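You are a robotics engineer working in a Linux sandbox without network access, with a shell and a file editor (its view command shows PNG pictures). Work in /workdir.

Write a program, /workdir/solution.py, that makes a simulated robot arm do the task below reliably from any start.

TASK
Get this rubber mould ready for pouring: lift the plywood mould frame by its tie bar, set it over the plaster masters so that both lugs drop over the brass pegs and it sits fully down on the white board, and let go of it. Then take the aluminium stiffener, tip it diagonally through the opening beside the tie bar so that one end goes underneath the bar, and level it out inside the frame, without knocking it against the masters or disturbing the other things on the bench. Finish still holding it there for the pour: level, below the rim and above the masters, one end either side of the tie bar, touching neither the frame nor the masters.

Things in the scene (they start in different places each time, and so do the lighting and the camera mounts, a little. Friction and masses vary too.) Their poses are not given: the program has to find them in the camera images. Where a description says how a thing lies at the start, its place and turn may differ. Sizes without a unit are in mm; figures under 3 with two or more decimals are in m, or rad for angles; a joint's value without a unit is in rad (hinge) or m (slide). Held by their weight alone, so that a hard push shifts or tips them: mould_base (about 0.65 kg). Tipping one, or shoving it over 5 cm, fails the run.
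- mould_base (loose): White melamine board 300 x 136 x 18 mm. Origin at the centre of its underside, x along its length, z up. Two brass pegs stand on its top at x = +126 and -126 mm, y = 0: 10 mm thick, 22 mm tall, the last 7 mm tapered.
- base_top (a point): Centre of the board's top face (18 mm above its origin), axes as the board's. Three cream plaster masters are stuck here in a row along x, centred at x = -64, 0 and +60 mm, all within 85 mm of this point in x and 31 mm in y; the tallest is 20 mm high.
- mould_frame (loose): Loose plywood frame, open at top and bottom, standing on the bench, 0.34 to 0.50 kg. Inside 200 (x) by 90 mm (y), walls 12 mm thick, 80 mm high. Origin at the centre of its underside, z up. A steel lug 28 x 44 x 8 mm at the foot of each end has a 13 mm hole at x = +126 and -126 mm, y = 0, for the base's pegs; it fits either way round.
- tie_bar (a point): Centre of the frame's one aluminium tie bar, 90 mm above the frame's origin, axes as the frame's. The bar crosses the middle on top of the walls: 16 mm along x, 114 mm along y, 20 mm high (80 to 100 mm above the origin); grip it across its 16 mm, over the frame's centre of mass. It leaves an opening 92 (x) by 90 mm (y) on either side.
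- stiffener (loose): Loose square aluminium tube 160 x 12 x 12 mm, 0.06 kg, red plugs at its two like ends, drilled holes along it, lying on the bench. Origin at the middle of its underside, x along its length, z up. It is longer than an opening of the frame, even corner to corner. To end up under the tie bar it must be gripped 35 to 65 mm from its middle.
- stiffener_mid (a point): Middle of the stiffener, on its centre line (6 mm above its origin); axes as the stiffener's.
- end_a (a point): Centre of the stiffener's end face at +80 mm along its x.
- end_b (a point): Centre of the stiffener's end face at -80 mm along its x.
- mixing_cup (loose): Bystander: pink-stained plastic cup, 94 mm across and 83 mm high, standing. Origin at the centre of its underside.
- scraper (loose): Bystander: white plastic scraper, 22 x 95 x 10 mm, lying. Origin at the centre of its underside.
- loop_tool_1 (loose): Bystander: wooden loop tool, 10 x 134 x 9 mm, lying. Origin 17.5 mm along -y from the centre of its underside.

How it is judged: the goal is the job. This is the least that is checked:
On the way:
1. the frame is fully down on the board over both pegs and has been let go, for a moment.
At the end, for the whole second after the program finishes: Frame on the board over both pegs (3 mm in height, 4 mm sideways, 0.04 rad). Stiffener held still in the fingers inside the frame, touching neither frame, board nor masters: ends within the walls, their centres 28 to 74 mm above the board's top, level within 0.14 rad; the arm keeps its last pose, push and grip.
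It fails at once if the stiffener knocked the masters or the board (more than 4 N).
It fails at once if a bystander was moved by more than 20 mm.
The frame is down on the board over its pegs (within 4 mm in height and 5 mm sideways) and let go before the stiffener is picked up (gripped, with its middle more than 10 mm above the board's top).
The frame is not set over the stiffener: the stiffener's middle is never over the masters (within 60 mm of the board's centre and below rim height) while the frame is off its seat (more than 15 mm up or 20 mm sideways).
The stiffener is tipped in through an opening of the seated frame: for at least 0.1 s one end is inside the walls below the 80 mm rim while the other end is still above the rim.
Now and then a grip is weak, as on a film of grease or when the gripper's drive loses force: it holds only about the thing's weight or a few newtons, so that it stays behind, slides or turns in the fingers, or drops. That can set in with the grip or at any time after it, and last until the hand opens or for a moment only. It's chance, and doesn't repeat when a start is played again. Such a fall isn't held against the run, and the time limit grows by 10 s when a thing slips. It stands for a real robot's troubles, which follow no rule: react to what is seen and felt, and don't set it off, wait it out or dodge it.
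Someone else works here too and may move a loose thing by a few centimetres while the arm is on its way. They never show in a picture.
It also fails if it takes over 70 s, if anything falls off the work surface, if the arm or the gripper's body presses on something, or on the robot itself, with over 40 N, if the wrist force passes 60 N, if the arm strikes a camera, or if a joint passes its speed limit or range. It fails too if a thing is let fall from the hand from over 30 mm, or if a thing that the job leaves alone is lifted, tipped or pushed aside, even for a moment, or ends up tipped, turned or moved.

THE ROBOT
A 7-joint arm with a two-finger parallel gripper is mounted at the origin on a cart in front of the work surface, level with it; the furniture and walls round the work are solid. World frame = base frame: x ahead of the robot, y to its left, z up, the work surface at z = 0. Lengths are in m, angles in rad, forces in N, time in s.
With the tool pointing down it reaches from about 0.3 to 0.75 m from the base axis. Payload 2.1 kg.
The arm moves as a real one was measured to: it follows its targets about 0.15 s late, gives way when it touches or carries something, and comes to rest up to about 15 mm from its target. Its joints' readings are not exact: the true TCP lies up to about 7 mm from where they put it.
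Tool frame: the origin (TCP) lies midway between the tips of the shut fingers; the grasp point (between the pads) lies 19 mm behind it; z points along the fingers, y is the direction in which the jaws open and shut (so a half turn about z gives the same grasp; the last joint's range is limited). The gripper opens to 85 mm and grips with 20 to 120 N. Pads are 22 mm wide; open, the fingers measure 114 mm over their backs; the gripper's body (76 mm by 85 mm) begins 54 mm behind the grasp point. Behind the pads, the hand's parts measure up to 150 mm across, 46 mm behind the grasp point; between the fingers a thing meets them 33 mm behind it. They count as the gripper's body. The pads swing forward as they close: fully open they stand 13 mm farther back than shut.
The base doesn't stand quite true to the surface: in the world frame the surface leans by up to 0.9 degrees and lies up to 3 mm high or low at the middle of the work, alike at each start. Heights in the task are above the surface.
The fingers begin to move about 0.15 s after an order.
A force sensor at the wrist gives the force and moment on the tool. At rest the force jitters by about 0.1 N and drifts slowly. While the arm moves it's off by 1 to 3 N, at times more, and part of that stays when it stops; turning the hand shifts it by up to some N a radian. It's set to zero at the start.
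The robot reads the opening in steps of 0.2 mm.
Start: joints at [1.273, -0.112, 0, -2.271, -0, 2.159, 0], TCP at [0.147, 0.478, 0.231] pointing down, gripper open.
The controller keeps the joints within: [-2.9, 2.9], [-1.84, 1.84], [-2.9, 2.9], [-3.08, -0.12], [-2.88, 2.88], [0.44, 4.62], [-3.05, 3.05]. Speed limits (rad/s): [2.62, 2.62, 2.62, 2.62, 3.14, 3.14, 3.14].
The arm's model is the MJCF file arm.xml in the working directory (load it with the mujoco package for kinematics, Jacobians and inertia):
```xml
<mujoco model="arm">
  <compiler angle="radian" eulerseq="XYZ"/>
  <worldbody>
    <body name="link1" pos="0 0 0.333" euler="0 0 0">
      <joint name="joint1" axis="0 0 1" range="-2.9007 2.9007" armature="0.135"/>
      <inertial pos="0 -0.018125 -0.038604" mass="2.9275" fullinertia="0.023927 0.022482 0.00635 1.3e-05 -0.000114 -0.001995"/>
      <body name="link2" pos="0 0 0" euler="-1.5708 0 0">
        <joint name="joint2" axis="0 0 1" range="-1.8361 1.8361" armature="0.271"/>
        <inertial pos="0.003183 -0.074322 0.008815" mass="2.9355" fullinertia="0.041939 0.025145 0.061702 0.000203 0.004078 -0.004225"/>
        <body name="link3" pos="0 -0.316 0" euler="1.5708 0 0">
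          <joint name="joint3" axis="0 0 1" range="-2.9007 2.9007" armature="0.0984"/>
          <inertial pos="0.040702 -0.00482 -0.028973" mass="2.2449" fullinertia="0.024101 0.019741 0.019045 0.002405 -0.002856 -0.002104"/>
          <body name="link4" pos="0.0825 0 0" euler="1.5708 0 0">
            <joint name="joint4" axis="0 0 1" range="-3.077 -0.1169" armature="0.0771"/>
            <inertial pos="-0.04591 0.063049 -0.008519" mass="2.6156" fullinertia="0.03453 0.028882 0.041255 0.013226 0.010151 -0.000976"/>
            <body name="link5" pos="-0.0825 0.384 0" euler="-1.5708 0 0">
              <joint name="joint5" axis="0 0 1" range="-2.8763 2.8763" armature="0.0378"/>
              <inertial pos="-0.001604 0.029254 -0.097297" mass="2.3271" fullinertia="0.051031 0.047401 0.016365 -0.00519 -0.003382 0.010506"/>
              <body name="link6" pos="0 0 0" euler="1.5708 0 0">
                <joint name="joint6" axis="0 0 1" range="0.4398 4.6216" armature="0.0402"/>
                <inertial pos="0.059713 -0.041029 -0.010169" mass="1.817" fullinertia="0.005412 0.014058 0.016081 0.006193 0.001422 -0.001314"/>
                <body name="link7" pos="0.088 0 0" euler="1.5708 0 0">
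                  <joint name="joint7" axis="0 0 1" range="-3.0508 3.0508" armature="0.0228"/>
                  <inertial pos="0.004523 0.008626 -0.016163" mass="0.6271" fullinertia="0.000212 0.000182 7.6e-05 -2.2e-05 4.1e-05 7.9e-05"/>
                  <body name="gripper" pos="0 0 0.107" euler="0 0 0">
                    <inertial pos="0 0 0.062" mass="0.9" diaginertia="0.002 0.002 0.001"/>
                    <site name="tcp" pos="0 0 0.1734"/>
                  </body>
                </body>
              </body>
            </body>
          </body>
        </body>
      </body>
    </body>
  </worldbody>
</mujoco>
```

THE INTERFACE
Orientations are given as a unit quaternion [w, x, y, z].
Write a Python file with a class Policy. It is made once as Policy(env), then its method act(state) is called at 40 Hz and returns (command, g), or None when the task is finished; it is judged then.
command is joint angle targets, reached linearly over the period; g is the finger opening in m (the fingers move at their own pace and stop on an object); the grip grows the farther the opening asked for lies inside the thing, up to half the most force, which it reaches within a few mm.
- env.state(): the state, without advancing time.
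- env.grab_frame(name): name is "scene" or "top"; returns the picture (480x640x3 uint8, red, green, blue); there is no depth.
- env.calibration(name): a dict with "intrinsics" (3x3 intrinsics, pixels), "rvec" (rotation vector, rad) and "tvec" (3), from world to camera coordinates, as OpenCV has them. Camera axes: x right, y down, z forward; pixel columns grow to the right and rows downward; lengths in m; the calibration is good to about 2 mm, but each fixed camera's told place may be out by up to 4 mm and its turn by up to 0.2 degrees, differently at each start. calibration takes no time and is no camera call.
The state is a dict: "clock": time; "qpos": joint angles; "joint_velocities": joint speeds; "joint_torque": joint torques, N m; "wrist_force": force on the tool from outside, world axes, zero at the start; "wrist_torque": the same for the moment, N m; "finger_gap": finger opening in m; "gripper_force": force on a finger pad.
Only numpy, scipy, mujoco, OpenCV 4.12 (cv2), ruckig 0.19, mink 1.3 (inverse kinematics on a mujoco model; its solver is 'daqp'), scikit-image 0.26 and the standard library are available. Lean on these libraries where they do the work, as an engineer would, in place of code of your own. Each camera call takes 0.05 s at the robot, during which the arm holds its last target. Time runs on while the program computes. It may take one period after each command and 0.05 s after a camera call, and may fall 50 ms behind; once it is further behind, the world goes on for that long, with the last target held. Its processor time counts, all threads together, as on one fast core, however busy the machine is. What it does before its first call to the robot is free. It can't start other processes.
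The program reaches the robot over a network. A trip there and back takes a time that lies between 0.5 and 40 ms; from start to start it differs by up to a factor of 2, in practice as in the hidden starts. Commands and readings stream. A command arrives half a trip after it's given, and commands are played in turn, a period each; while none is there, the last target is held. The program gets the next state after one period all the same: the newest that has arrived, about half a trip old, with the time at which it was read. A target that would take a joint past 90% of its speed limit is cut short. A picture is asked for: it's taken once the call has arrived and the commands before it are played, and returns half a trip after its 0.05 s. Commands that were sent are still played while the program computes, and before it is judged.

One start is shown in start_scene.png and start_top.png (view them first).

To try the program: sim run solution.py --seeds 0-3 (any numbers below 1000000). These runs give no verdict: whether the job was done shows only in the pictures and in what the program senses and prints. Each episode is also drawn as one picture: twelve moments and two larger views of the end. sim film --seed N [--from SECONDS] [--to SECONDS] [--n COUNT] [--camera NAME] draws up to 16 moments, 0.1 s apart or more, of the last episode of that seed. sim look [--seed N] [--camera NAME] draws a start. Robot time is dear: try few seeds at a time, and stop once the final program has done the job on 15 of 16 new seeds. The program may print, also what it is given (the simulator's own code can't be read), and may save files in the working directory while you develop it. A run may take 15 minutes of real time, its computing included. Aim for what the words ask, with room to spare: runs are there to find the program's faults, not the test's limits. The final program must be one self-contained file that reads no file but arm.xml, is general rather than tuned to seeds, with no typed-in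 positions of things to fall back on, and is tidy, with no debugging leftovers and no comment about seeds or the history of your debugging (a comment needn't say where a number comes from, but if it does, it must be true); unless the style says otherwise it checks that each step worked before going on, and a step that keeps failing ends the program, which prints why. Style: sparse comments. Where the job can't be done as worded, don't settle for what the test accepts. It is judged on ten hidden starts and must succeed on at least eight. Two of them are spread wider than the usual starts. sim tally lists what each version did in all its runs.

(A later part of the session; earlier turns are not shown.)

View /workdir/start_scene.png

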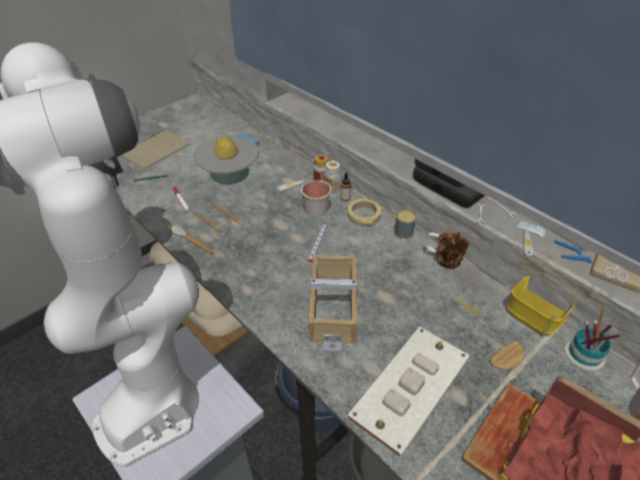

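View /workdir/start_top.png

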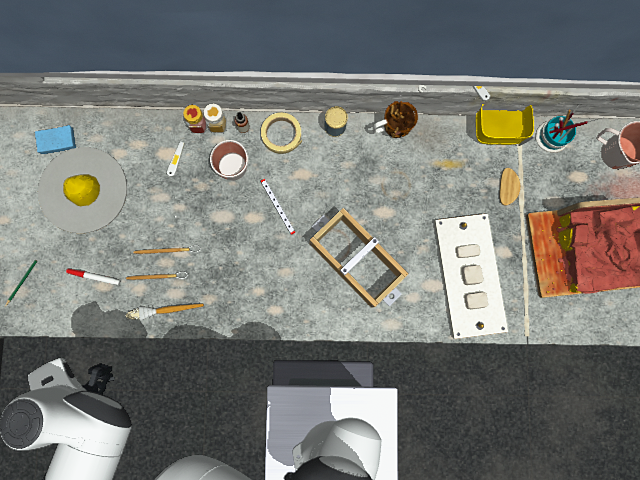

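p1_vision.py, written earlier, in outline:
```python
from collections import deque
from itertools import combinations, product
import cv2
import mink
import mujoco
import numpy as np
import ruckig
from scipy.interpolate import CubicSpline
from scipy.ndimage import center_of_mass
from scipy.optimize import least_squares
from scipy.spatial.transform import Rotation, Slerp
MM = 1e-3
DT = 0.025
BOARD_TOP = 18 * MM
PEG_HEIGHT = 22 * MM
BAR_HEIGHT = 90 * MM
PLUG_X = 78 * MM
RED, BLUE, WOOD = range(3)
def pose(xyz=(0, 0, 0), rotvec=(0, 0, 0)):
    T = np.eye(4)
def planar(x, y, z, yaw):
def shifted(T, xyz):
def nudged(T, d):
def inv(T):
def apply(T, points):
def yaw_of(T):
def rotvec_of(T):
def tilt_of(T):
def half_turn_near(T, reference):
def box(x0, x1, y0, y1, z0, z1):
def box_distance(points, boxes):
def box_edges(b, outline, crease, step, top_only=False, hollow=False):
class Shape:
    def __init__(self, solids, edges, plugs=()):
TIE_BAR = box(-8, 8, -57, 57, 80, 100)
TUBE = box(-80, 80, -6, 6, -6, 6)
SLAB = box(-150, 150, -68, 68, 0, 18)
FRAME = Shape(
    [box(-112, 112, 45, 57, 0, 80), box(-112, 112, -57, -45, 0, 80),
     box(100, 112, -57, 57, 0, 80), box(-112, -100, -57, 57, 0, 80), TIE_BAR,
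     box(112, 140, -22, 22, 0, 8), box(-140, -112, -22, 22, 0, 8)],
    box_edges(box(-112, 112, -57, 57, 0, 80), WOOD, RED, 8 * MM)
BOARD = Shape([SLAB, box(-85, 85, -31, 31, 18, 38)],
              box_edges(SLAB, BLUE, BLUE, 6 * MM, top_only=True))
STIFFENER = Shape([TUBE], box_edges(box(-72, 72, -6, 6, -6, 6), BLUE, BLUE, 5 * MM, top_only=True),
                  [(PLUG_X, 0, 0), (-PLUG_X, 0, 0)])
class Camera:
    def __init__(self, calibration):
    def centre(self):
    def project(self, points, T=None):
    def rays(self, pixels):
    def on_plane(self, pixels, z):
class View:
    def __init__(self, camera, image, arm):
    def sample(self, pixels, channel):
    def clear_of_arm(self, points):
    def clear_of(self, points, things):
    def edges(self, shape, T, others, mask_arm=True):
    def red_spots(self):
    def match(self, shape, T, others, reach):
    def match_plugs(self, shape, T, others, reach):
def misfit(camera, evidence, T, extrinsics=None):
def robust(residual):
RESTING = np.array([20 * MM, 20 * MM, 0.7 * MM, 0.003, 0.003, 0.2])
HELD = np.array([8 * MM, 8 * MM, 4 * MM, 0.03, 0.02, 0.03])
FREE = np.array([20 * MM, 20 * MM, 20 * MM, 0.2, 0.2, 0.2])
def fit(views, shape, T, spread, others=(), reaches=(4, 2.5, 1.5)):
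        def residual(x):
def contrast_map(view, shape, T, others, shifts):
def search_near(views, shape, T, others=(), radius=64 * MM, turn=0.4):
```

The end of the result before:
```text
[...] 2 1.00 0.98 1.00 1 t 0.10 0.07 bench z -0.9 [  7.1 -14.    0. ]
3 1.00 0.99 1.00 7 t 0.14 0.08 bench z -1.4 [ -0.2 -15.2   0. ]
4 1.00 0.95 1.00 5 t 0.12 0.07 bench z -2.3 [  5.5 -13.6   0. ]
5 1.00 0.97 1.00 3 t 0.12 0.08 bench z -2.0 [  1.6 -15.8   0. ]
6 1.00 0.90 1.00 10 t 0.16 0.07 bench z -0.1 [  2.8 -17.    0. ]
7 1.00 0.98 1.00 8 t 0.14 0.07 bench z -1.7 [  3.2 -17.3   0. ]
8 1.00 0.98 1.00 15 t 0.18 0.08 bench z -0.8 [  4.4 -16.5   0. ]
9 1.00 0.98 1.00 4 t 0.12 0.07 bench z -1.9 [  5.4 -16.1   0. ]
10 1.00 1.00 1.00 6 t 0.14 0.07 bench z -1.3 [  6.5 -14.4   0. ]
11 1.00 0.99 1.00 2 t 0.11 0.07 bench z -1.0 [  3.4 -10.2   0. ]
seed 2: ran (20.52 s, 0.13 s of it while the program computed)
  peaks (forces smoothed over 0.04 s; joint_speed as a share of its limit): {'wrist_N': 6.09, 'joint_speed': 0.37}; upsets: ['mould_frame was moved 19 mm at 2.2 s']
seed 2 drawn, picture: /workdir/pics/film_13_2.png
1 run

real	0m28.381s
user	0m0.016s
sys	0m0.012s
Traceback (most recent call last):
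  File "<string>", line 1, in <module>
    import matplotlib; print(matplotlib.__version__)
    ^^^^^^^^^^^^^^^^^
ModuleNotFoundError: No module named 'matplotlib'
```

View /workdir/pics/film_13_2.png

```bash
cd /workdir; cat > an1.py <<'E'
from p1_vision import *
import pickle
np.set_printoptions(precision=1,suppress=True,linewidth=220,sign=' ',floatmode='fixed')
log,pics,bench,B,F,S,cams=pickle.load(open('e1.pkl','rb'))
m=mujoco.MjModel.from_xml_path('arm.xml');d=mujoco.MjData(m)
def fk(q):
    d.qpos[:]=q;mujoco.mj_forward(m,d);T=np.eye(4);T[:3,:3]=d.site_xmat[0].reshape(3,3);T[:3,3]=d.site_xpos[0];return inv(bench)@T
for st,q,g in log[::6]:
    A=fk(q);M=fk(st['qpos'])
    print('%.2f'%st['clock'],A[:3,3]*1e3,(M-A)[:3,3]*1e3,'dq',(st['qpos']-q)*1e3,'F',st['wrist_force'],st['wrist_torque']*100,'%.1f %.0f'%(st['finger_gap']*1e3,st['gripper_force']))
cv2.imwrite('z.png',np.vstack([np.hstack([cv2.resize(pics[i][k][60:380,130:530,::-1] if k==1 else pics[i][k][80:400,130:530,::-1],None,fx=1.6,fy=1.6) for i in(0,2,5)]) for k in(1,2)]))
E
python an1.py
```

View /workdir/z.png

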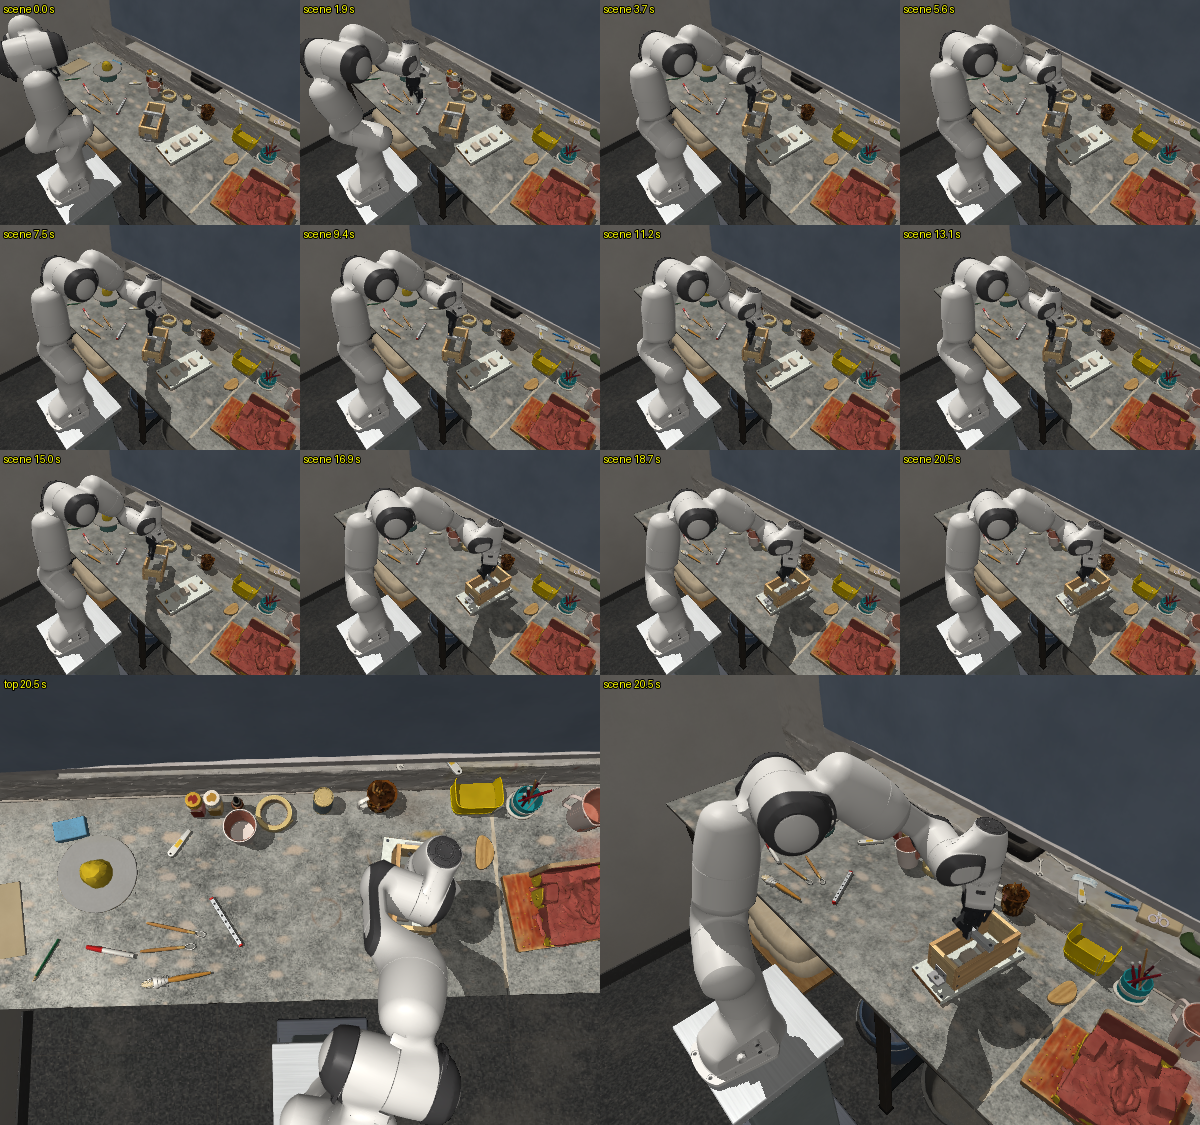

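```text
0.29 [ 149.9  479.5  232.2] [-0.0  0.0  0.0] dq [ 0.0  0.0  0.0  0.0  0.0 -0.0 -0.0] F [ 0.1  0.1  0.2] [-0.3  0.3  0.1] 85.3 0
0.44 [ 151.1  478.1  231.9] [-1.2  1.4  0.2] dq [ 1.9  2.7  1.1  3.7  0.1 -1.2 -4.0] F [ 0.1 -0.1  0.2] [ 1.1 -0.3 -0.1] 85.3 0
0.59 [ 156.7  471.4  230.6] [-6.8  8.0  1.0] dq [ 12.2  16.4   5.7  21.4   0.7  -6.8 -23.1] F [ 0.1 -0.1 -0.1] [-0.2 -0.4 -0.4] 71.1 0
0.74 [ 169.1  456.7  227.6] [-16.8  20.5   2.4] dq [ 32.8  42.7  12.8  55.3   2.3 -18.6 -63.7] F [-0.8  0.5  0.3] [ 4.2  6.8  0.3] 70.0 0
0.89 [ 189.2  432.7  222.8] [-25.6  34.8   2.0] dq [  59.5   79.5   15.6   96.9    5.4  -36.4 -111.0] F [-0.1  0.2  0.6] [ 9.0  3.7 -0.3] 70.0 0
1.04 [ 216.9  399.6  216.1] [-34.4  47.1   2.9] dq [  92.9  105.8   15.6  128.7   10.6  -58.6 -153.6] F [-0.9  0.7  0.5] [ 12.1   2.9   0.1] 70.0 0
1.19 [ 251.2  358.6  207.9] [-43.1  57.1   5.9] dq [ 131.0  108.0   14.0  137.9   17.7  -76.2 -186.8] F [-1.5 -0.1  0.8] [11.6  2.4 -0.5] 70.0 0
1.34 [ 290.5  311.8  198.4] [-49.3  63.9   8.4] dq [ 168.1   85.7   10.1  119.9   19.7  -82.5 -207.6] F [-0.4 -0.1 -1.0] [10.9  0.0 -0.9] 70.0 0
1.49 [ 332.5  261.6  188.3] [-53.5  66.7   9.9] dq [ 196.3   41.8    3.2   79.8   15.3  -83.8 -217.3] F [ 0.6 -0.0 -0.7] [ 9.2 -2.5 -0.4] 70.0 0
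1.64 [ 374.9  211.0  178.1] [-55.6  66.1  11.2] dq [ 208.1  -14.9   -6.5   27.1    6.4  -80.7 -221.0] F [ 0.4 -0.1 -0.4] [ 6.5 -3.6 -0.2] 70.0 0
1.79 [ 415.4  162.7  168.4] [-56.3  61.7  13.6] dq [ 201.0  -75.3  -18.3  -29.9   -3.9  -71.9 -221.8] F [-0.5 -0.4 -0.6] [ 3.7 -5.0 -0.4] 70.0 0
1.94 [ 451.5  119.5  159.7] [-55.5  53.3  14.8] dq [ 178.8 -123.4  -29.0  -85.1  -16.0  -49.3 -216.2] F [-1.8 -0.6 -0.3] [ 0.6 -3.1 -0.8] 70.0 0
2.09 [ 481.6   83.7  152.5] [-51.0  42.3  13.7] dq [ 152.7 -138.6  -40.6 -115.9  -26.8  -24.1 -199.5] F [-0.0 -0.5 -0.2] [ 0.1 -3.2 -1.0] 70.0 0
2.24 [ 504.3   56.6  147.0] [-41.2  29.6  11.7] dq [ 127.7 -121.5  -52.2 -111.6  -32.5   -9.6 -171.5] F [-0.8 -0.5  0.2] [-0.5 -6.8 -1.8] 70.0 0
2.39 [ 519.2   38.8  143.5] [-30.2  17.8   7.4] dq [  98.5  -87.3  -53.1  -87.6  -27.4   -3.1 -135.4] F [-0.8 -0.4 -0.1] [ 1.1 -8.5 -0.3] 70.0 0
2.54 [ 526.9   29.6  141.6] [-19.3   7.3   2.9] dq [ 71.0 -50.4 -49.4 -55.8 -21.1  -1.8 -94.0] F [-0.0 -0.6  0.3] [ 0.8 -9.3  0.2] 70.0 0
2.69 [ 529.2   26.8  141.1] [-10.0  -0.7  -0.3] dq [ 48.3 -20.9 -43.8 -27.3 -17.1  -1.3 -56.0] F [-0.3 -0.6 -0.2] [ 1.0 -9.5  0.1] 70.0 0
2.84 [ 529.3   26.7  141.0] [-5.0 -4.1 -1.8] dq [ 29.1  -5.8 -31.7 -11.8 -16.0  -1.3 -30.5] F [-0.4 -0.4 -0.4] [ 2.6 -8.7 -0.8] 70.0 0
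2.99 [ 529.3   26.7  141.0] [-4.1 -3.4 -1.9] dq [ 17.7  -3.8 -19.4  -9.2 -16.1  -1.3 -19.5] F [-0.2 -0.2 -0.0] [ 5.3 -6.9 -0.4] 70.0 0
3.14 [ 529.3   26.7  141.0] [-4.1 -2.9 -1.9] dq [ 15.9  -3.8 -16.7  -9.2 -16.1  -1.3 -16.3] F [-0.6 -0.3  0.0] [ 6.1 -5.9 -0.7] 70.0 0
3.29 [ 529.3   26.7  141.0] [-4.1 -3.1 -1.8] dq [ 15.4  -3.8 -16.6  -9.2 -16.1  -1.3 -16.1] F [-0.5 -0.2  0.1] [ 4.7 -5.5 -0.1] 70.0 0
3.44 [ 529.3   26.7  141.0] [-4.1 -3.1 -1.8] dq [ 15.3  -3.8 -16.6  -9.2 -16.1  -1.3 -16.1] F [-0.4 -0.2  0.2] [ 4.9 -5.7 -0.3] 70.0 0
3.59 [ 529.3   26.7  141.0] [-4.1 -3.1 -1.8] dq [ 15.3  -3.8 -16.5  -9.2 -16.1  -1.3 -16.0] F [-0.4 -0.4  0.0] [ 4.7 -5.0  0.2] 70.0 0
3.74 [ 529.3   26.7  141.0] [-4.1 -3.1 -1.8] dq [ 15.3  -3.8 -16.5  -9.2 -16.0  -1.3 -16.0] F [-0.3 -0.3  0.1] [ 5.5 -5.5 -0.1] 70.0 0
3.89 [ 529.3   26.7  141.0] [-4.1 -3.1 -1.8] dq [ 15.3  -3.8 -16.5  -9.2 -16.1  -1.3 -16.0] F [-0.4 -0.1  0.1] [ 4.9 -5.3 -0.2] 70.0 0
4.21 [ 530.3   26.7  141.0] [-5.1 -3.1 -1.8] dq [ 20.4  -6.4 -21.5 -12.7 -15.5  -0.4 -16.3] F [-0.4 -0.2  0.2] [ 5.2 -6.1 -0.2] 70.0 0
4.36 [ 531.3   26.7  141.0] [-6.0 -3.0 -1.8] dq [ 22.0  -9.0 -23.0 -16.0 -15.0   0.5 -16.4] F [-0.5 -0.3  0.0] [ 5.0 -4.2 -0.8] 70.0 0
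4.51 [ 531.3   26.7  141.0] [-4.9 -3.0 -0.9] dq [ 17.1  -8.8 -18.3 -13.6 -15.0   0.5 -16.4] F [-0.6  0.1  0.3] [ 5.1 -6.3 -1.1] 70.0 0
4.66 [ 531.3   26.7  141.0] [-4.6 -3.0 -0.9] dq [ 15.5  -8.2 -16.9 -12.8 -15.0   0.5 -16.4] F [-0.5  0.0  0.4] [ 4.3 -5.5 -0.9] 70.0 0
4.81 [ 531.3   26.7  141.0] [-4.6 -3.0 -1.1] dq [ 15.4  -7.8 -16.6 -12.8 -15.0   0.5 -16.4] F [-0.4  0.2 -0.1] [ 4.5 -5.2 -0.5] 70.0 0
4.96 [ 533.1   26.7  141.0] [-6.4 -3.0 -1.1] dq [ 18.6 -12.3 -19.6 -19.1 -14.6   2.2 -16.5] F [-0.5 -0.0 -0.0] [ 5.4 -5.2 -1.0] 70.0 0
5.11 [ 533.3   26.7  141.0] [-6.0 -2.9 -0.9] dq [ 17.7 -12.1 -18.7 -18.2 -14.5   2.4 -16.6] F [-0.4 -0.4 -0.2] [ 4.7 -4.4  0.1] 70.0 0
5.26 [ 533.3   26.7  141.0] [-4.5 -3.0 -0.8] dq [ 15.8  -9.1 -17.0 -14.2 -14.5   2.4 -16.6] F [-0.4 -0.1  0.2] [ 5.0 -5.6 -0.9] 70.0 0
5.41 [ 533.3   26.7  141.0] [-4.3 -3.0 -1.2] dq [ 15.4  -7.4 -16.7 -13.1 -14.5   2.4 -16.6] F [-0.7  0.1  0.2] [ 4.3 -5.4 -0.3] 70.0 0
5.56 [ 533.7   26.7  141.0] [-4.7 -2.9 -1.3] dq [ 16.0  -8.3 -17.2 -14.5 -14.4   2.8 -16.6] F [-0.8  0.0  0.3] [ 3.7 -5.2 -0.9] 70.0 0
5.71 [ 537.3   26.7  141.0] [-8.2 -2.9 -1.2] dq [ 17.3 -17.5 -18.1 -27.0 -14.3   6.2 -16.4] F [-0.7 -0.2  0.2] [ 4.8 -3.5 -0.2] 70.0 0
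5.86 [ 537.3   26.7  141.0] [-5.8 -2.9 -0.5] dq [ 16.2 -14.2 -17.2 -20.9 -14.3   6.2 -16.4] F [-0.8 -0.5  0.3] [ 4.7 -6.0 -0.9] 70.0 0
6.01 [ 537.3   26.7  141.0] [-3.8 -3.0 -0.9] dq [ 15.5  -8.7 -16.7 -14.8 -14.3   6.2 -16.4] F [-0.6 -0.1  0.2] [ 4.5 -6.0 -0.5] 70.0 0
6.16 [ 537.3   26.7  141.0] [-3.8 -2.9 -1.6] dq [ 15.4  -6.6 -16.6 -13.8 -14.3   6.2 -16.4] F [-0.6  0.1  0.0] [ 4.7 -5.6 -0.8] 70.0 0
6.31 [ 533.3   26.7  141.0] [ 0.3 -2.9 -1.5] dq [ 15.7   3.8 -17.2   0.6 -14.2   2.4 -16.8] F [-0.6  0.1 -0.0] [ 4.9 -5.1  0.0] 70.0 0
6.46 [ 529.3   26.7  141.0] [ 4.3 -2.8 -1.5] dq [ 15.6  14.1 -17.4  14.7 -14.1  -1.3 -17.2] F [-0.6 -0.2  0.1] [ 4.9 -4.5 -0.6] 70.0 0
6.61 [ 529.3   26.7  141.0] [ 3.1 -2.6 -2.5] dq [ 15.5  14.1 -16.7  12.2 -14.1  -1.4 -16.8] F [-0.6 -0.2 -0.4] [ 4.5 -4.5 -0.5] 70.0 0
6.76 [ 529.3   26.7  141.0] [ 2.4 -2.6 -3.1] dq [ 15.5  14.1 -16.6  10.8 -14.1  -1.4 -16.6] F [-0.3 -0.1 -0.1] [ 5.0 -6.4 -0.4] 70.0 0
6.91 [ 529.3   26.7  141.0] [ 2.4 -2.6 -3.1] dq [ 15.3  14.1 -16.5  10.8 -14.1  -1.3 -16.6] F [-0.4 -0.1  0.0] [ 4.8 -6.0 -0.4] 70.0 0
7.06 [ 529.3   29.4  141.0] [ 2.4 -5.3 -3.1] dq [ 12.2  13.8 -18.6  10.3 -13.7  -1.2 -22.1] F [-0.3 -0.0  0.1] [ 4.2 -5.4 -0.4] 70.0 0
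7.21 [ 529.3   29.7  141.0] [ 2.3 -4.6 -3.1] dq [ 11.6  13.8 -16.6  10.3 -13.7  -1.2 -20.8] F [-0.5 -0.2  0.3] [ 3.9 -5.5 -0.4] 70.0 0
7.36 [ 529.3   29.7  141.0] [ 2.2 -2.4 -3.1] dq [ 11.5  13.8 -12.6  10.3 -13.7  -1.2 -16.9] F [-0.7  0.3  0.1] [ 7.1 -5.0 -0.4] 70.0 0
7.51 [ 529.3   29.7  141.0] [ 2.2 -2.3 -3.1] dq [ 11.5  13.8 -12.4  10.3 -13.7  -1.2 -16.6] F [-0.5  0.0 -0.1] [ 5.0 -5.7 -0.4] 70.0 0
7.66 [ 529.3   30.0  141.0] [ 2.2 -2.6 -3.1] dq [ 10.9  13.7 -12.3  10.2 -13.7  -1.2 -17.2] F [-0.5  0.1  0.1] [ 4.3 -5.0 -0.9] 70.0 0
7.81 [ 529.3   32.7  141.0] [ 2.2 -5.3 -3.1] dq [  6.7  13.4 -13.2   9.7 -13.5  -1.0 -22.5] F [-0.5 -0.0 -0.1] [ 4.3 -5.9 -0.3] 70.0 0
7.96 [ 529.3   32.7  141.0] [ 2.1 -4.1 -3.1] dq [  6.7  13.4 -11.0   9.7 -13.5  -1.1 -19.9] F [-0.6 -0.2  0.2] [ 4.7 -5.1 -0.3] 70.0 0
8.11 [ 529.3   32.7  141.0] [ 2.1 -2.8 -3.1] dq [  6.7  13.4  -8.6   9.7 -13.5  -1.0 -17.5] F [-0.4  0.1  0.2] [ 6.5 -5.5 -0.1] 70.0 0
8.26 [ 529.3   32.7  141.0] [ 2.1 -2.8 -3.2] dq [  6.7  13.4  -8.7   9.7 -13.5  -1.1 -17.5] F [-0.5 -0.0  0.0] [ 4.9 -5.4 -0.4] 70.0 0
8.41 [ 529.3   29.7  141.0] [ 2.1  0.2 -3.2] dq [  9.3  13.8  -5.6  10.3 -14.0  -1.2 -11.4] F [-0.3 -0.2  0.3] [ 5.3 -5.5  0.1] 70.0 0
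8.56 [ 529.3   26.7  141.0] [ 2.1  3.0 -3.1] dq [ 13.0  14.1  -3.9  10.8 -14.4  -1.3  -5.4] F [-0.4  0.3 -0.0] [ 8.3 -5.6 -0.1] 70.0 0
8.71 [ 529.3   26.7  141.0] [ 2.3 -0.6 -3.1] dq [  6.1  14.1  -3.9  10.8 -14.4  -1.3  -5.4] F [-0.4 -0.4 -0.4] [ 2.2 -6.5 -1.0] 70.0 0
8.86 [ 529.3   26.7  141.0] [ 2.3 -2.0 -3.1] dq [  3.4  14.1  -3.9  10.8 -14.4  -1.4  -5.4] F [-0.4  0.1  0.1] [ 7.7 -6.2  0.4] 70.0 0
9.01 [ 529.3   26.7  141.0] [ 2.3 -2.1 -3.1] dq [  3.4  14.1  -3.9  10.8 -14.4  -1.3  -5.4] F [-0.5  0.0  0.0] [ 4.2 -6.0 -0.4] 70.0 0
9.16 [ 529.3   26.7  139.8] [ 2.3 -2.1 -1.9] dq [  4.5  11.9  -5.0  11.6 -14.3  -4.3  -5.5] F [-0.2 -0.3 -0.2] [ 4.4 -5.7 -0.2] 70.0 0
9.31 [ 529.3   26.7  133.4] [ 2.2 -2.1  4.5] dq [  5.0   0.0  -5.6  15.3 -14.4 -20.1  -5.5] F [-0.1 -0.2  0.2] [ 3.6 -7.3 -0.4] 70.0 0
9.46 [ 529.3   26.7  120.8] [-0.1 -2.2 15.0] dq [  5.1 -23.6  -6.0  17.5 -14.6 -50.8  -5.3] F [-0.1 -0.1  0.9] [ 4.2 -7.7 -0.2] 70.0 0
9.61 [ 529.3   26.7  104.6] [-4.1 -2.4 23.4] dq [  5.1 -46.3  -6.3  15.9 -15.0 -81.8  -5.1] F [-0.5 -0.4  0.7] [ 4.4 -5.2  0.3] 70.0 0
9.76 [ 529.3   26.7   88.8] [-5.4 -2.6 23.8] dq [  5.0 -51.4  -6.4  10.9 -15.5 -84.3  -4.8] F [-0.8 -0.4  0.1] [ 5.2 -6.7 -0.6] 70.0 0
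9.91 [ 529.3   26.7   77.2] [-5.4 -2.7 17.0] dq [  4.8 -38.5  -6.5   7.6 -15.8 -69.4  -4.5] F [-0.5 -0.6 -0.0] [ 5.3 -7.3  0.2] 70.0 0
10.06 [ 529.3   26.7   71.8] [-4.7 -2.7  7.4] dq [  4.7 -16.5  -6.5   7.6 -16.0 -47.8  -4.4] F [-0.4 -0.2  0.3] [ 5.4 -8.5  0.1] 70.0 0
10.21 [ 529.3   26.7   71.0] [-4.1 -2.7 -0.4] dq [  4.6   1.4  -6.4   7.7 -16.1 -29.1  -4.4] F [-0.6 -0.2 -0.4] [ 5.8 -8.0 -0.1] 70.0 0
10.36 [ 529.3   26.7   71.0] [-3.7 -2.7 -2.1] dq [  4.6   5.5  -6.4   7.7 -16.1 -23.6  -4.4] F [-0.3 -0.3  0.3] [ 5.0 -8.1  0.5] 70.0 0
10.51 [ 529.3   26.7   71.0] [-3.4 -2.7 -2.0] dq [  4.6   5.5  -6.4   7.7 -16.0 -22.7  -4.4] F [-0.4 -0.1  0.2] [ 4.9 -7.8 -0.7] 70.0 0
10.66 [ 529.3   26.7   71.0] [-3.4 -2.7 -2.0] dq [  4.6   5.5  -6.4   7.7 -16.1 -22.6  -4.4] F [-0.4 -0.0  0.0] [ 4.8 -7.8 -0.4] 70.0 0
10.81 [ 529.3   26.7   71.0] [-3.4 -2.7 -2.0] dq [  4.6   5.5  -6.4   7.7 -16.1 -22.6  -4.4] F [-0.5  0.1  0.1] [ 5.1 -7.0  0.6] 70.0 0
10.96 [ 529.3   26.7   71.0] [-3.4 -2.7 -2.0] dq [  4.6   5.5  -6.4   7.7 -16.1 -22.6  -4.4] F [-0.5 -0.3 -0.0] [ 5.2 -7.3 -0.1] 70.0 0
11.28 [ 529.3   26.7   71.0] [-3.4 -2.7 -2.0] dq [  4.6   5.5  -6.3   7.7 -16.1 -22.6  -4.4] F [-0.5 -0.0  0.2] [ 5.2 -7.7 -0.1] 70.0 0
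11.43 [ 529.3   26.7   71.0] [-3.4 -2.7 -2.0] dq [  4.5   5.5  -6.3   7.7 -16.1 -22.6  -4.4] F [-0.5  0.1  0.0] [ 5.0 -7.2  0.4] 61.8 0
11.58 [ 529.3   26.7   71.0] [-3.4 -2.7 -2.0] dq [  4.5   5.5  -6.3   7.7 -16.1 -22.6  -4.4] F [-0.3 -0.3 -0.2] [ 5.5 -7.7 -0.4] 39.3 0
11.73 [ 529.3   26.7   71.0] [-1.0 -1.9 -1.2] dq [  4.5   5.5  -5.2   8.0 -15.6 -14.3  -4.3] F [ 1.0  1.0  1.8] [ 38.1 -44.4  -1.3] 16.7 1
11.88 [ 529.3   26.7   71.0] [-0.9 -2.0 -1.0] dq [  4.3   4.9  -5.2   7.8 -15.0 -14.2  -4.2] F [-0.4 -0.3  0.4] [ 20.6 -30.8  -0.0] 15.3 60
12.03 [ 529.3   26.7   71.0] [-0.9 -2.0 -1.0] dq [  4.3   4.9  -5.2   7.8 -15.0 -14.2  -4.2] F [-0.4 -0.5  1.2] [ 16.8 -26.4  -0.5] 15.3 60
12.18 [ 529.3   26.7   71.0] [-0.9 -2.0 -1.0] dq [  4.3   4.9  -5.2   7.8 -15.0 -14.2  -4.2] F [-0.6 -0.3  1.2] [ 17.2 -26.0  -0.3] 15.3 60
12.33 [ 529.3   26.7   71.0] [-0.9 -2.0 -1.0] dq [  4.3   4.9  -5.2   7.8 -15.0 -14.2  -4.2] F [-0.5 -0.4  1.0] [ 16.9 -26.4  -0.2] 15.3 60
12.66 [ 529.3   26.7   72.2] [-0.9 -2.0 -2.1] dq [  4.3   7.6  -5.2   7.7 -15.0 -11.5  -4.2] F [-0.6 -0.4  1.2] [ 16.4 -26.2  -0.0] 15.3 60
12.81 [ 529.3   26.7   78.7] [-0.9 -2.0 -8.6] dq [  4.3  21.9  -5.1   6.9 -14.8   3.6  -4.3] F [-0.6 -0.4  1.2] [ 17.5 -26.3  -0.0] 15.3 60
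12.96 [ 529.3   26.7   91.2] [ -0.8  -2.0 -21.0] dq [  4.4  48.7  -5.0   4.4 -14.4  33.2  -4.6] F [ 0.4 -0.0 -2.7] [ 23.5 -39.0  -0.1] 15.3 60
13.11 [ 529.3   26.7  107.4] [  0.9  -1.9 -33.8] dq [  4.7  75.9  -4.9  -0.6 -13.9  72.0  -4.9] F [-0.2 -0.1 -5.0] [12.3  3.7 -0.1] 15.3 59
13.26 [ 529.3   26.7  123.3] [  4.6  -1.6 -36.8] dq [  5.0  82.0  -4.9  -5.8 -13.5  96.2  -5.2] F [-0.3  1.0 -4.6] [12.1 -0.4 -0.4] 15.3 59
13.41 [ 529.3   26.7  134.9] [  5.4  -1.4 -29.1] dq [  5.2  63.8  -4.9  -7.3 -13.2  82.9  -5.4] F [-0.4 -0.1 -4.3] [ 10.7   0.1   0.2] 15.3 59
13.56 [ 529.3   26.7  140.3] [  4.1  -1.4 -18.0] dq [  5.4  37.4  -5.0  -8.8 -13.0  58.7  -5.4] F [-0.4  0.0 -3.4] [ 12.0   2.4   0.3] 15.3 59
13.71 [ 529.3   26.7  141.0] [  2.6  -1.4 -10.3] dq [  5.4  19.3  -5.1  -9.3 -13.0  40.1  -5.5] F [-0.8 -0.2 -3.6] [11.3  4.5 -0.5] 15.3 59
13.86 [ 529.3   26.7  141.0] [ 1.9 -1.4 -9.1] dq [  5.4  16.2  -5.1  -9.3 -13.0  35.4  -5.4] F [-0.3 -0.3 -4.5] [ 11.9   5.3   0.1] 15.3 59
14.01 [ 529.3   26.7  141.0] [ 1.7 -1.5 -9.2] dq [  5.4  16.2  -5.1  -9.3 -13.0  34.5  -5.5] F [-0.4 -0.2 -4.3] [ 11.8   2.6   0.3] 15.3 59
14.16 [ 529.3   26.7  141.0] [ 1.7 -1.5 -9.2] dq [  5.5  16.2  -5.1  -9.3 -13.0  34.5  -5.4] F [-0.3 -0.1 -4.2] [11.8  2.8 -0.5] 15.3 59
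14.31 [ 529.3   26.7  141.0] [ 1.7 -1.5 -9.2] dq [  5.4  16.2  -5.1  -9.2 -13.0  34.5  -5.4] F [-0.2 -0.1 -4.3] [11.9  2.6 -0.8] 15.3 59
14.46 [ 529.3   26.7  141.0] [ 1.7 -1.5 -9.2] dq [  5.4  16.2  -5.1  -9.3 -13.0  34.5  -5.4] F [-0.3  0.1 -4.2] [11.1  2.1 -0.2] 15.3 59
14.78 [ 529.3   26.2  141.0] [ 1.6 -0.9 -9.2] dq [  6.0  16.1  -4.7  -9.4 -13.1  34.5  -6.1] F [-0.3 -0.1 -4.4] [12.0  1.8 -0.4] 15.3 59
14.93 [ 529.8   21.8  141.0] [ 1.2  3.5 -9.2] dq [ 11.2  15.3  -1.4 -10.4 -13.7  34.9 -11.1] F [-0.1  0.1 -4.5] [ 12.0   1.9   0.1] 15.3 59
15.08 [ 530.9   10.7  141.0] [ 0.1 12.9 -9.1] dq [ 22.4  12.8   5.4 -13.6 -15.2  35.9 -24.0] F [-0.8  0.7 -4.0] [ 20.2   2.1   0.3] 15.3 59
15.23 [532.9  -7.9 141.0] [-1.5 23.0 -9.1] dq [ 35.4   7.3  11.8 -20.8 -17.4  38.2 -44.1] F [-0.4  0.9 -3.9] [ 23.6   1.4   1.0] 15.3 59
15.38 [535.5 -33.4 141.0] [-3.7 31.0 -8.7] dq [ 50.6  -3.1  11.8 -34.0 -20.3  42.4 -63.5] F [-0.9  1.1 -3.8] [21.5  3.3 -0.2] 15.3 59
15.53 [538.6 -63.9 141.0] [-5.8 36.9 -7.0] dq [ 64.2 -19.3   8.5 -51.8 -22.6  47.8 -80.5] F [-0.9  0.3 -4.5] [ 20.7   2.5   0.3] 15.3 59
15.68 [542.0 -96.7 140.9] [-7.6 40.0 -5.2] dq [ 73.2 -35.5   3.3 -69.6 -23.8  52.3 -93.3] F [-0.3  1.0 -3.3] [ 18.8   2.3   0.5] 15.3 59
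15.83 [ 545.4 -129.1  140.9] [-8.5 39.5 -4.8] dq [  75.9  -45.1   -2.9  -82.8  -24.0   57.6 -100.6] F [-0.6  0.5 -3.5] [14.3  0.9 -0.2] 15.3 59
15.98 [ 548.4 -158.2  140.9] [-8.6 35.3 -5.1] dq [  71.9  -47.7   -8.9  -88.6  -22.8   61.5 -100.9] F [-0.2 -0.5 -4.2] [10.9 -1.4  0.0] 15.3 59
16.13 [ 550.8 -181.5  140.9] [-8.1 28.0 -5.4] dq [ 63.3 -44.2 -14.7 -85.5 -20.4  61.8 -93.6] F [-1.1  0.0 -4.5] [ 7.5 -3.4 -0.5] 15.3 59
16.28 [ 552.4 -197.7  140.9] [-7.2 18.3 -5.7] dq [ 53.8 -35.2 -22.3 -73.8 -17.2  58.2 -79.5] F [-0.1 -0.4 -3.9] [ 5.0 -4.1 -1.0] 15.3 59
16.43 [ 553.3 -206.3  140.8] [-6.1  7.8 -6.1] dq [ 45.5 -22.1 -31.2 -56.3 -14.0  52.1 -61.3] F [-0.5 -0.4 -4.1] [ 1.8 -5.2 -0.8] 15.3 59
16.58 [ 553.6 -209.0  140.8] [-4.5 -0.1 -6.7] dq [ 35.1  -8.9 -33.1 -38.3 -11.0  45.3 -42.4] F [-0.5 -0.5 -4.1] [ 2.8 -6.9 -0.3] 15.3 59
16.73 [ 553.6 -209.2  140.8] [-3.0 -3.1 -7.2] dq [ 23.4  -0.9 -26.1 -27.1  -9.7  40.5 -28.1] F [-0.5 -0.4 -4.1] [ 6.1 -7.5  0.5] 15.3 59
16.88 [ 553.6 -209.2  140.8] [-2.3 -2.5 -7.3] dq [ 16.2   0.7 -17.8 -24.5  -9.7  38.5 -21.2] F [-0.7 -0.0 -3.9] [11.2 -5.7 -0.4] 15.3 59
17.03 [ 553.6 -209.2  140.8] [-2.2 -2.0 -7.3] dq [ 15.2   0.7 -16.1 -24.4  -9.7  38.1 -19.1] F [-0.4  0.0 -4.5] [11.7 -7.6  0.5] 15.3 59
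17.18 [ 553.6 -209.2  140.8] [-2.3 -2.1 -7.3] dq [ 14.9   0.7 -16.1 -24.4  -9.7  38.1 -18.9] F [-0.8  0.0 -4.2] [10.6 -7.2  0.0] 15.3 59
17.33 [ 553.6 -209.2  140.8] [-2.3 -2.2 -7.3] dq [ 14.7   0.7 -16.1 -24.4  -9.7  38.0 -19.0] F [-0.7  0.2 -4.3] [10.6 -6.5  0.3] 15.3 59
17.48 [ 553.6 -209.2  140.8] [-2.3 -2.2 -7.3] dq [ 15.8   0.7 -17.0 -24.4  -9.4  38.0 -19.2] F [-0.5  0.2 -4.3] [10.4 -7.4 -0.4] 15.3 59
17.80 [ 553.6 -209.2  138.3] [-2.3 -2.1 -4.8] dq [ 20.0  -3.3 -21.5 -22.8  -7.9  32.5 -20.2] F [-0.4 -0.0 -4.2] [10.0 -6.7  0.2] 15.3 59
17.95 [ 553.6 -209.2  131.5] [-2.3 -1.9  1.6] dq [ 19.5 -13.5 -21.1 -18.9  -7.2  17.6 -20.3] F [-0.6  0.0 -3.8] [ 9.2 -8.0 -0.2] 15.3 59
18.10 [ 553.6 -209.2  126.4] [-3.7 -1.3  2.6] dq [ 17.5 -15.0 -19.1 -16.2  -6.9   6.5 -20.3] F [-0.4  0.5 -3.8] [ 9.0 -9.6 -0.1] 15.3 59
18.25 [ 553.6 -209.2  125.8] [-6.2 -0.3 -4.2] dq [ 16.0  -3.2 -17.6 -15.9  -6.7   5.2 -20.4] F [-0.3  0.4 -4.1] [  9.1 -10.3  -0.5] 15.3 59
18.40 [ 553.6 -209.2  125.8] [-7.4  0.1 -7.9] dq [ 15.1   3.5 -16.6 -15.3  -6.7   5.2 -20.3] F [-0.5  0.3 -4.5] [  8.6 -10.4  -0.1] 15.3 59
18.55 [ 553.6 -209.2  125.8] [-6.3 -0.3 -7.0] dq [ 14.8   3.7 -16.4 -12.9  -6.7   5.2 -20.2] F [-0.5  0.5 -4.3] [  7.2 -13.5   0.5] 15.3 59
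18.70 [ 553.6 -209.2  125.8] [-5.9 -0.4 -6.7] dq [ 14.8   3.7 -16.3 -12.1  -6.7   5.2 -20.2] F [-0.6  0.1 -4.1] [  8.1 -11.3   0.0] 15.3 59
18.85 [ 553.6 -209.2  125.8] [-5.9 -0.4 -6.7] dq [ 14.8   3.7 -16.3 -12.1  -6.7   5.2 -20.2] F [-0.4  0.2 -4.1] [  7.0 -12.6   0.5] 15.3 59
19.00 [ 553.6 -209.2  125.8] [-5.9 -0.4 -6.7] dq [ 14.8   3.7 -16.3 -12.1  -6.7   5.2 -20.2] F [-0.6  0.2 -4.2] [  8.5 -12.8   0.1] 15.3 59
```

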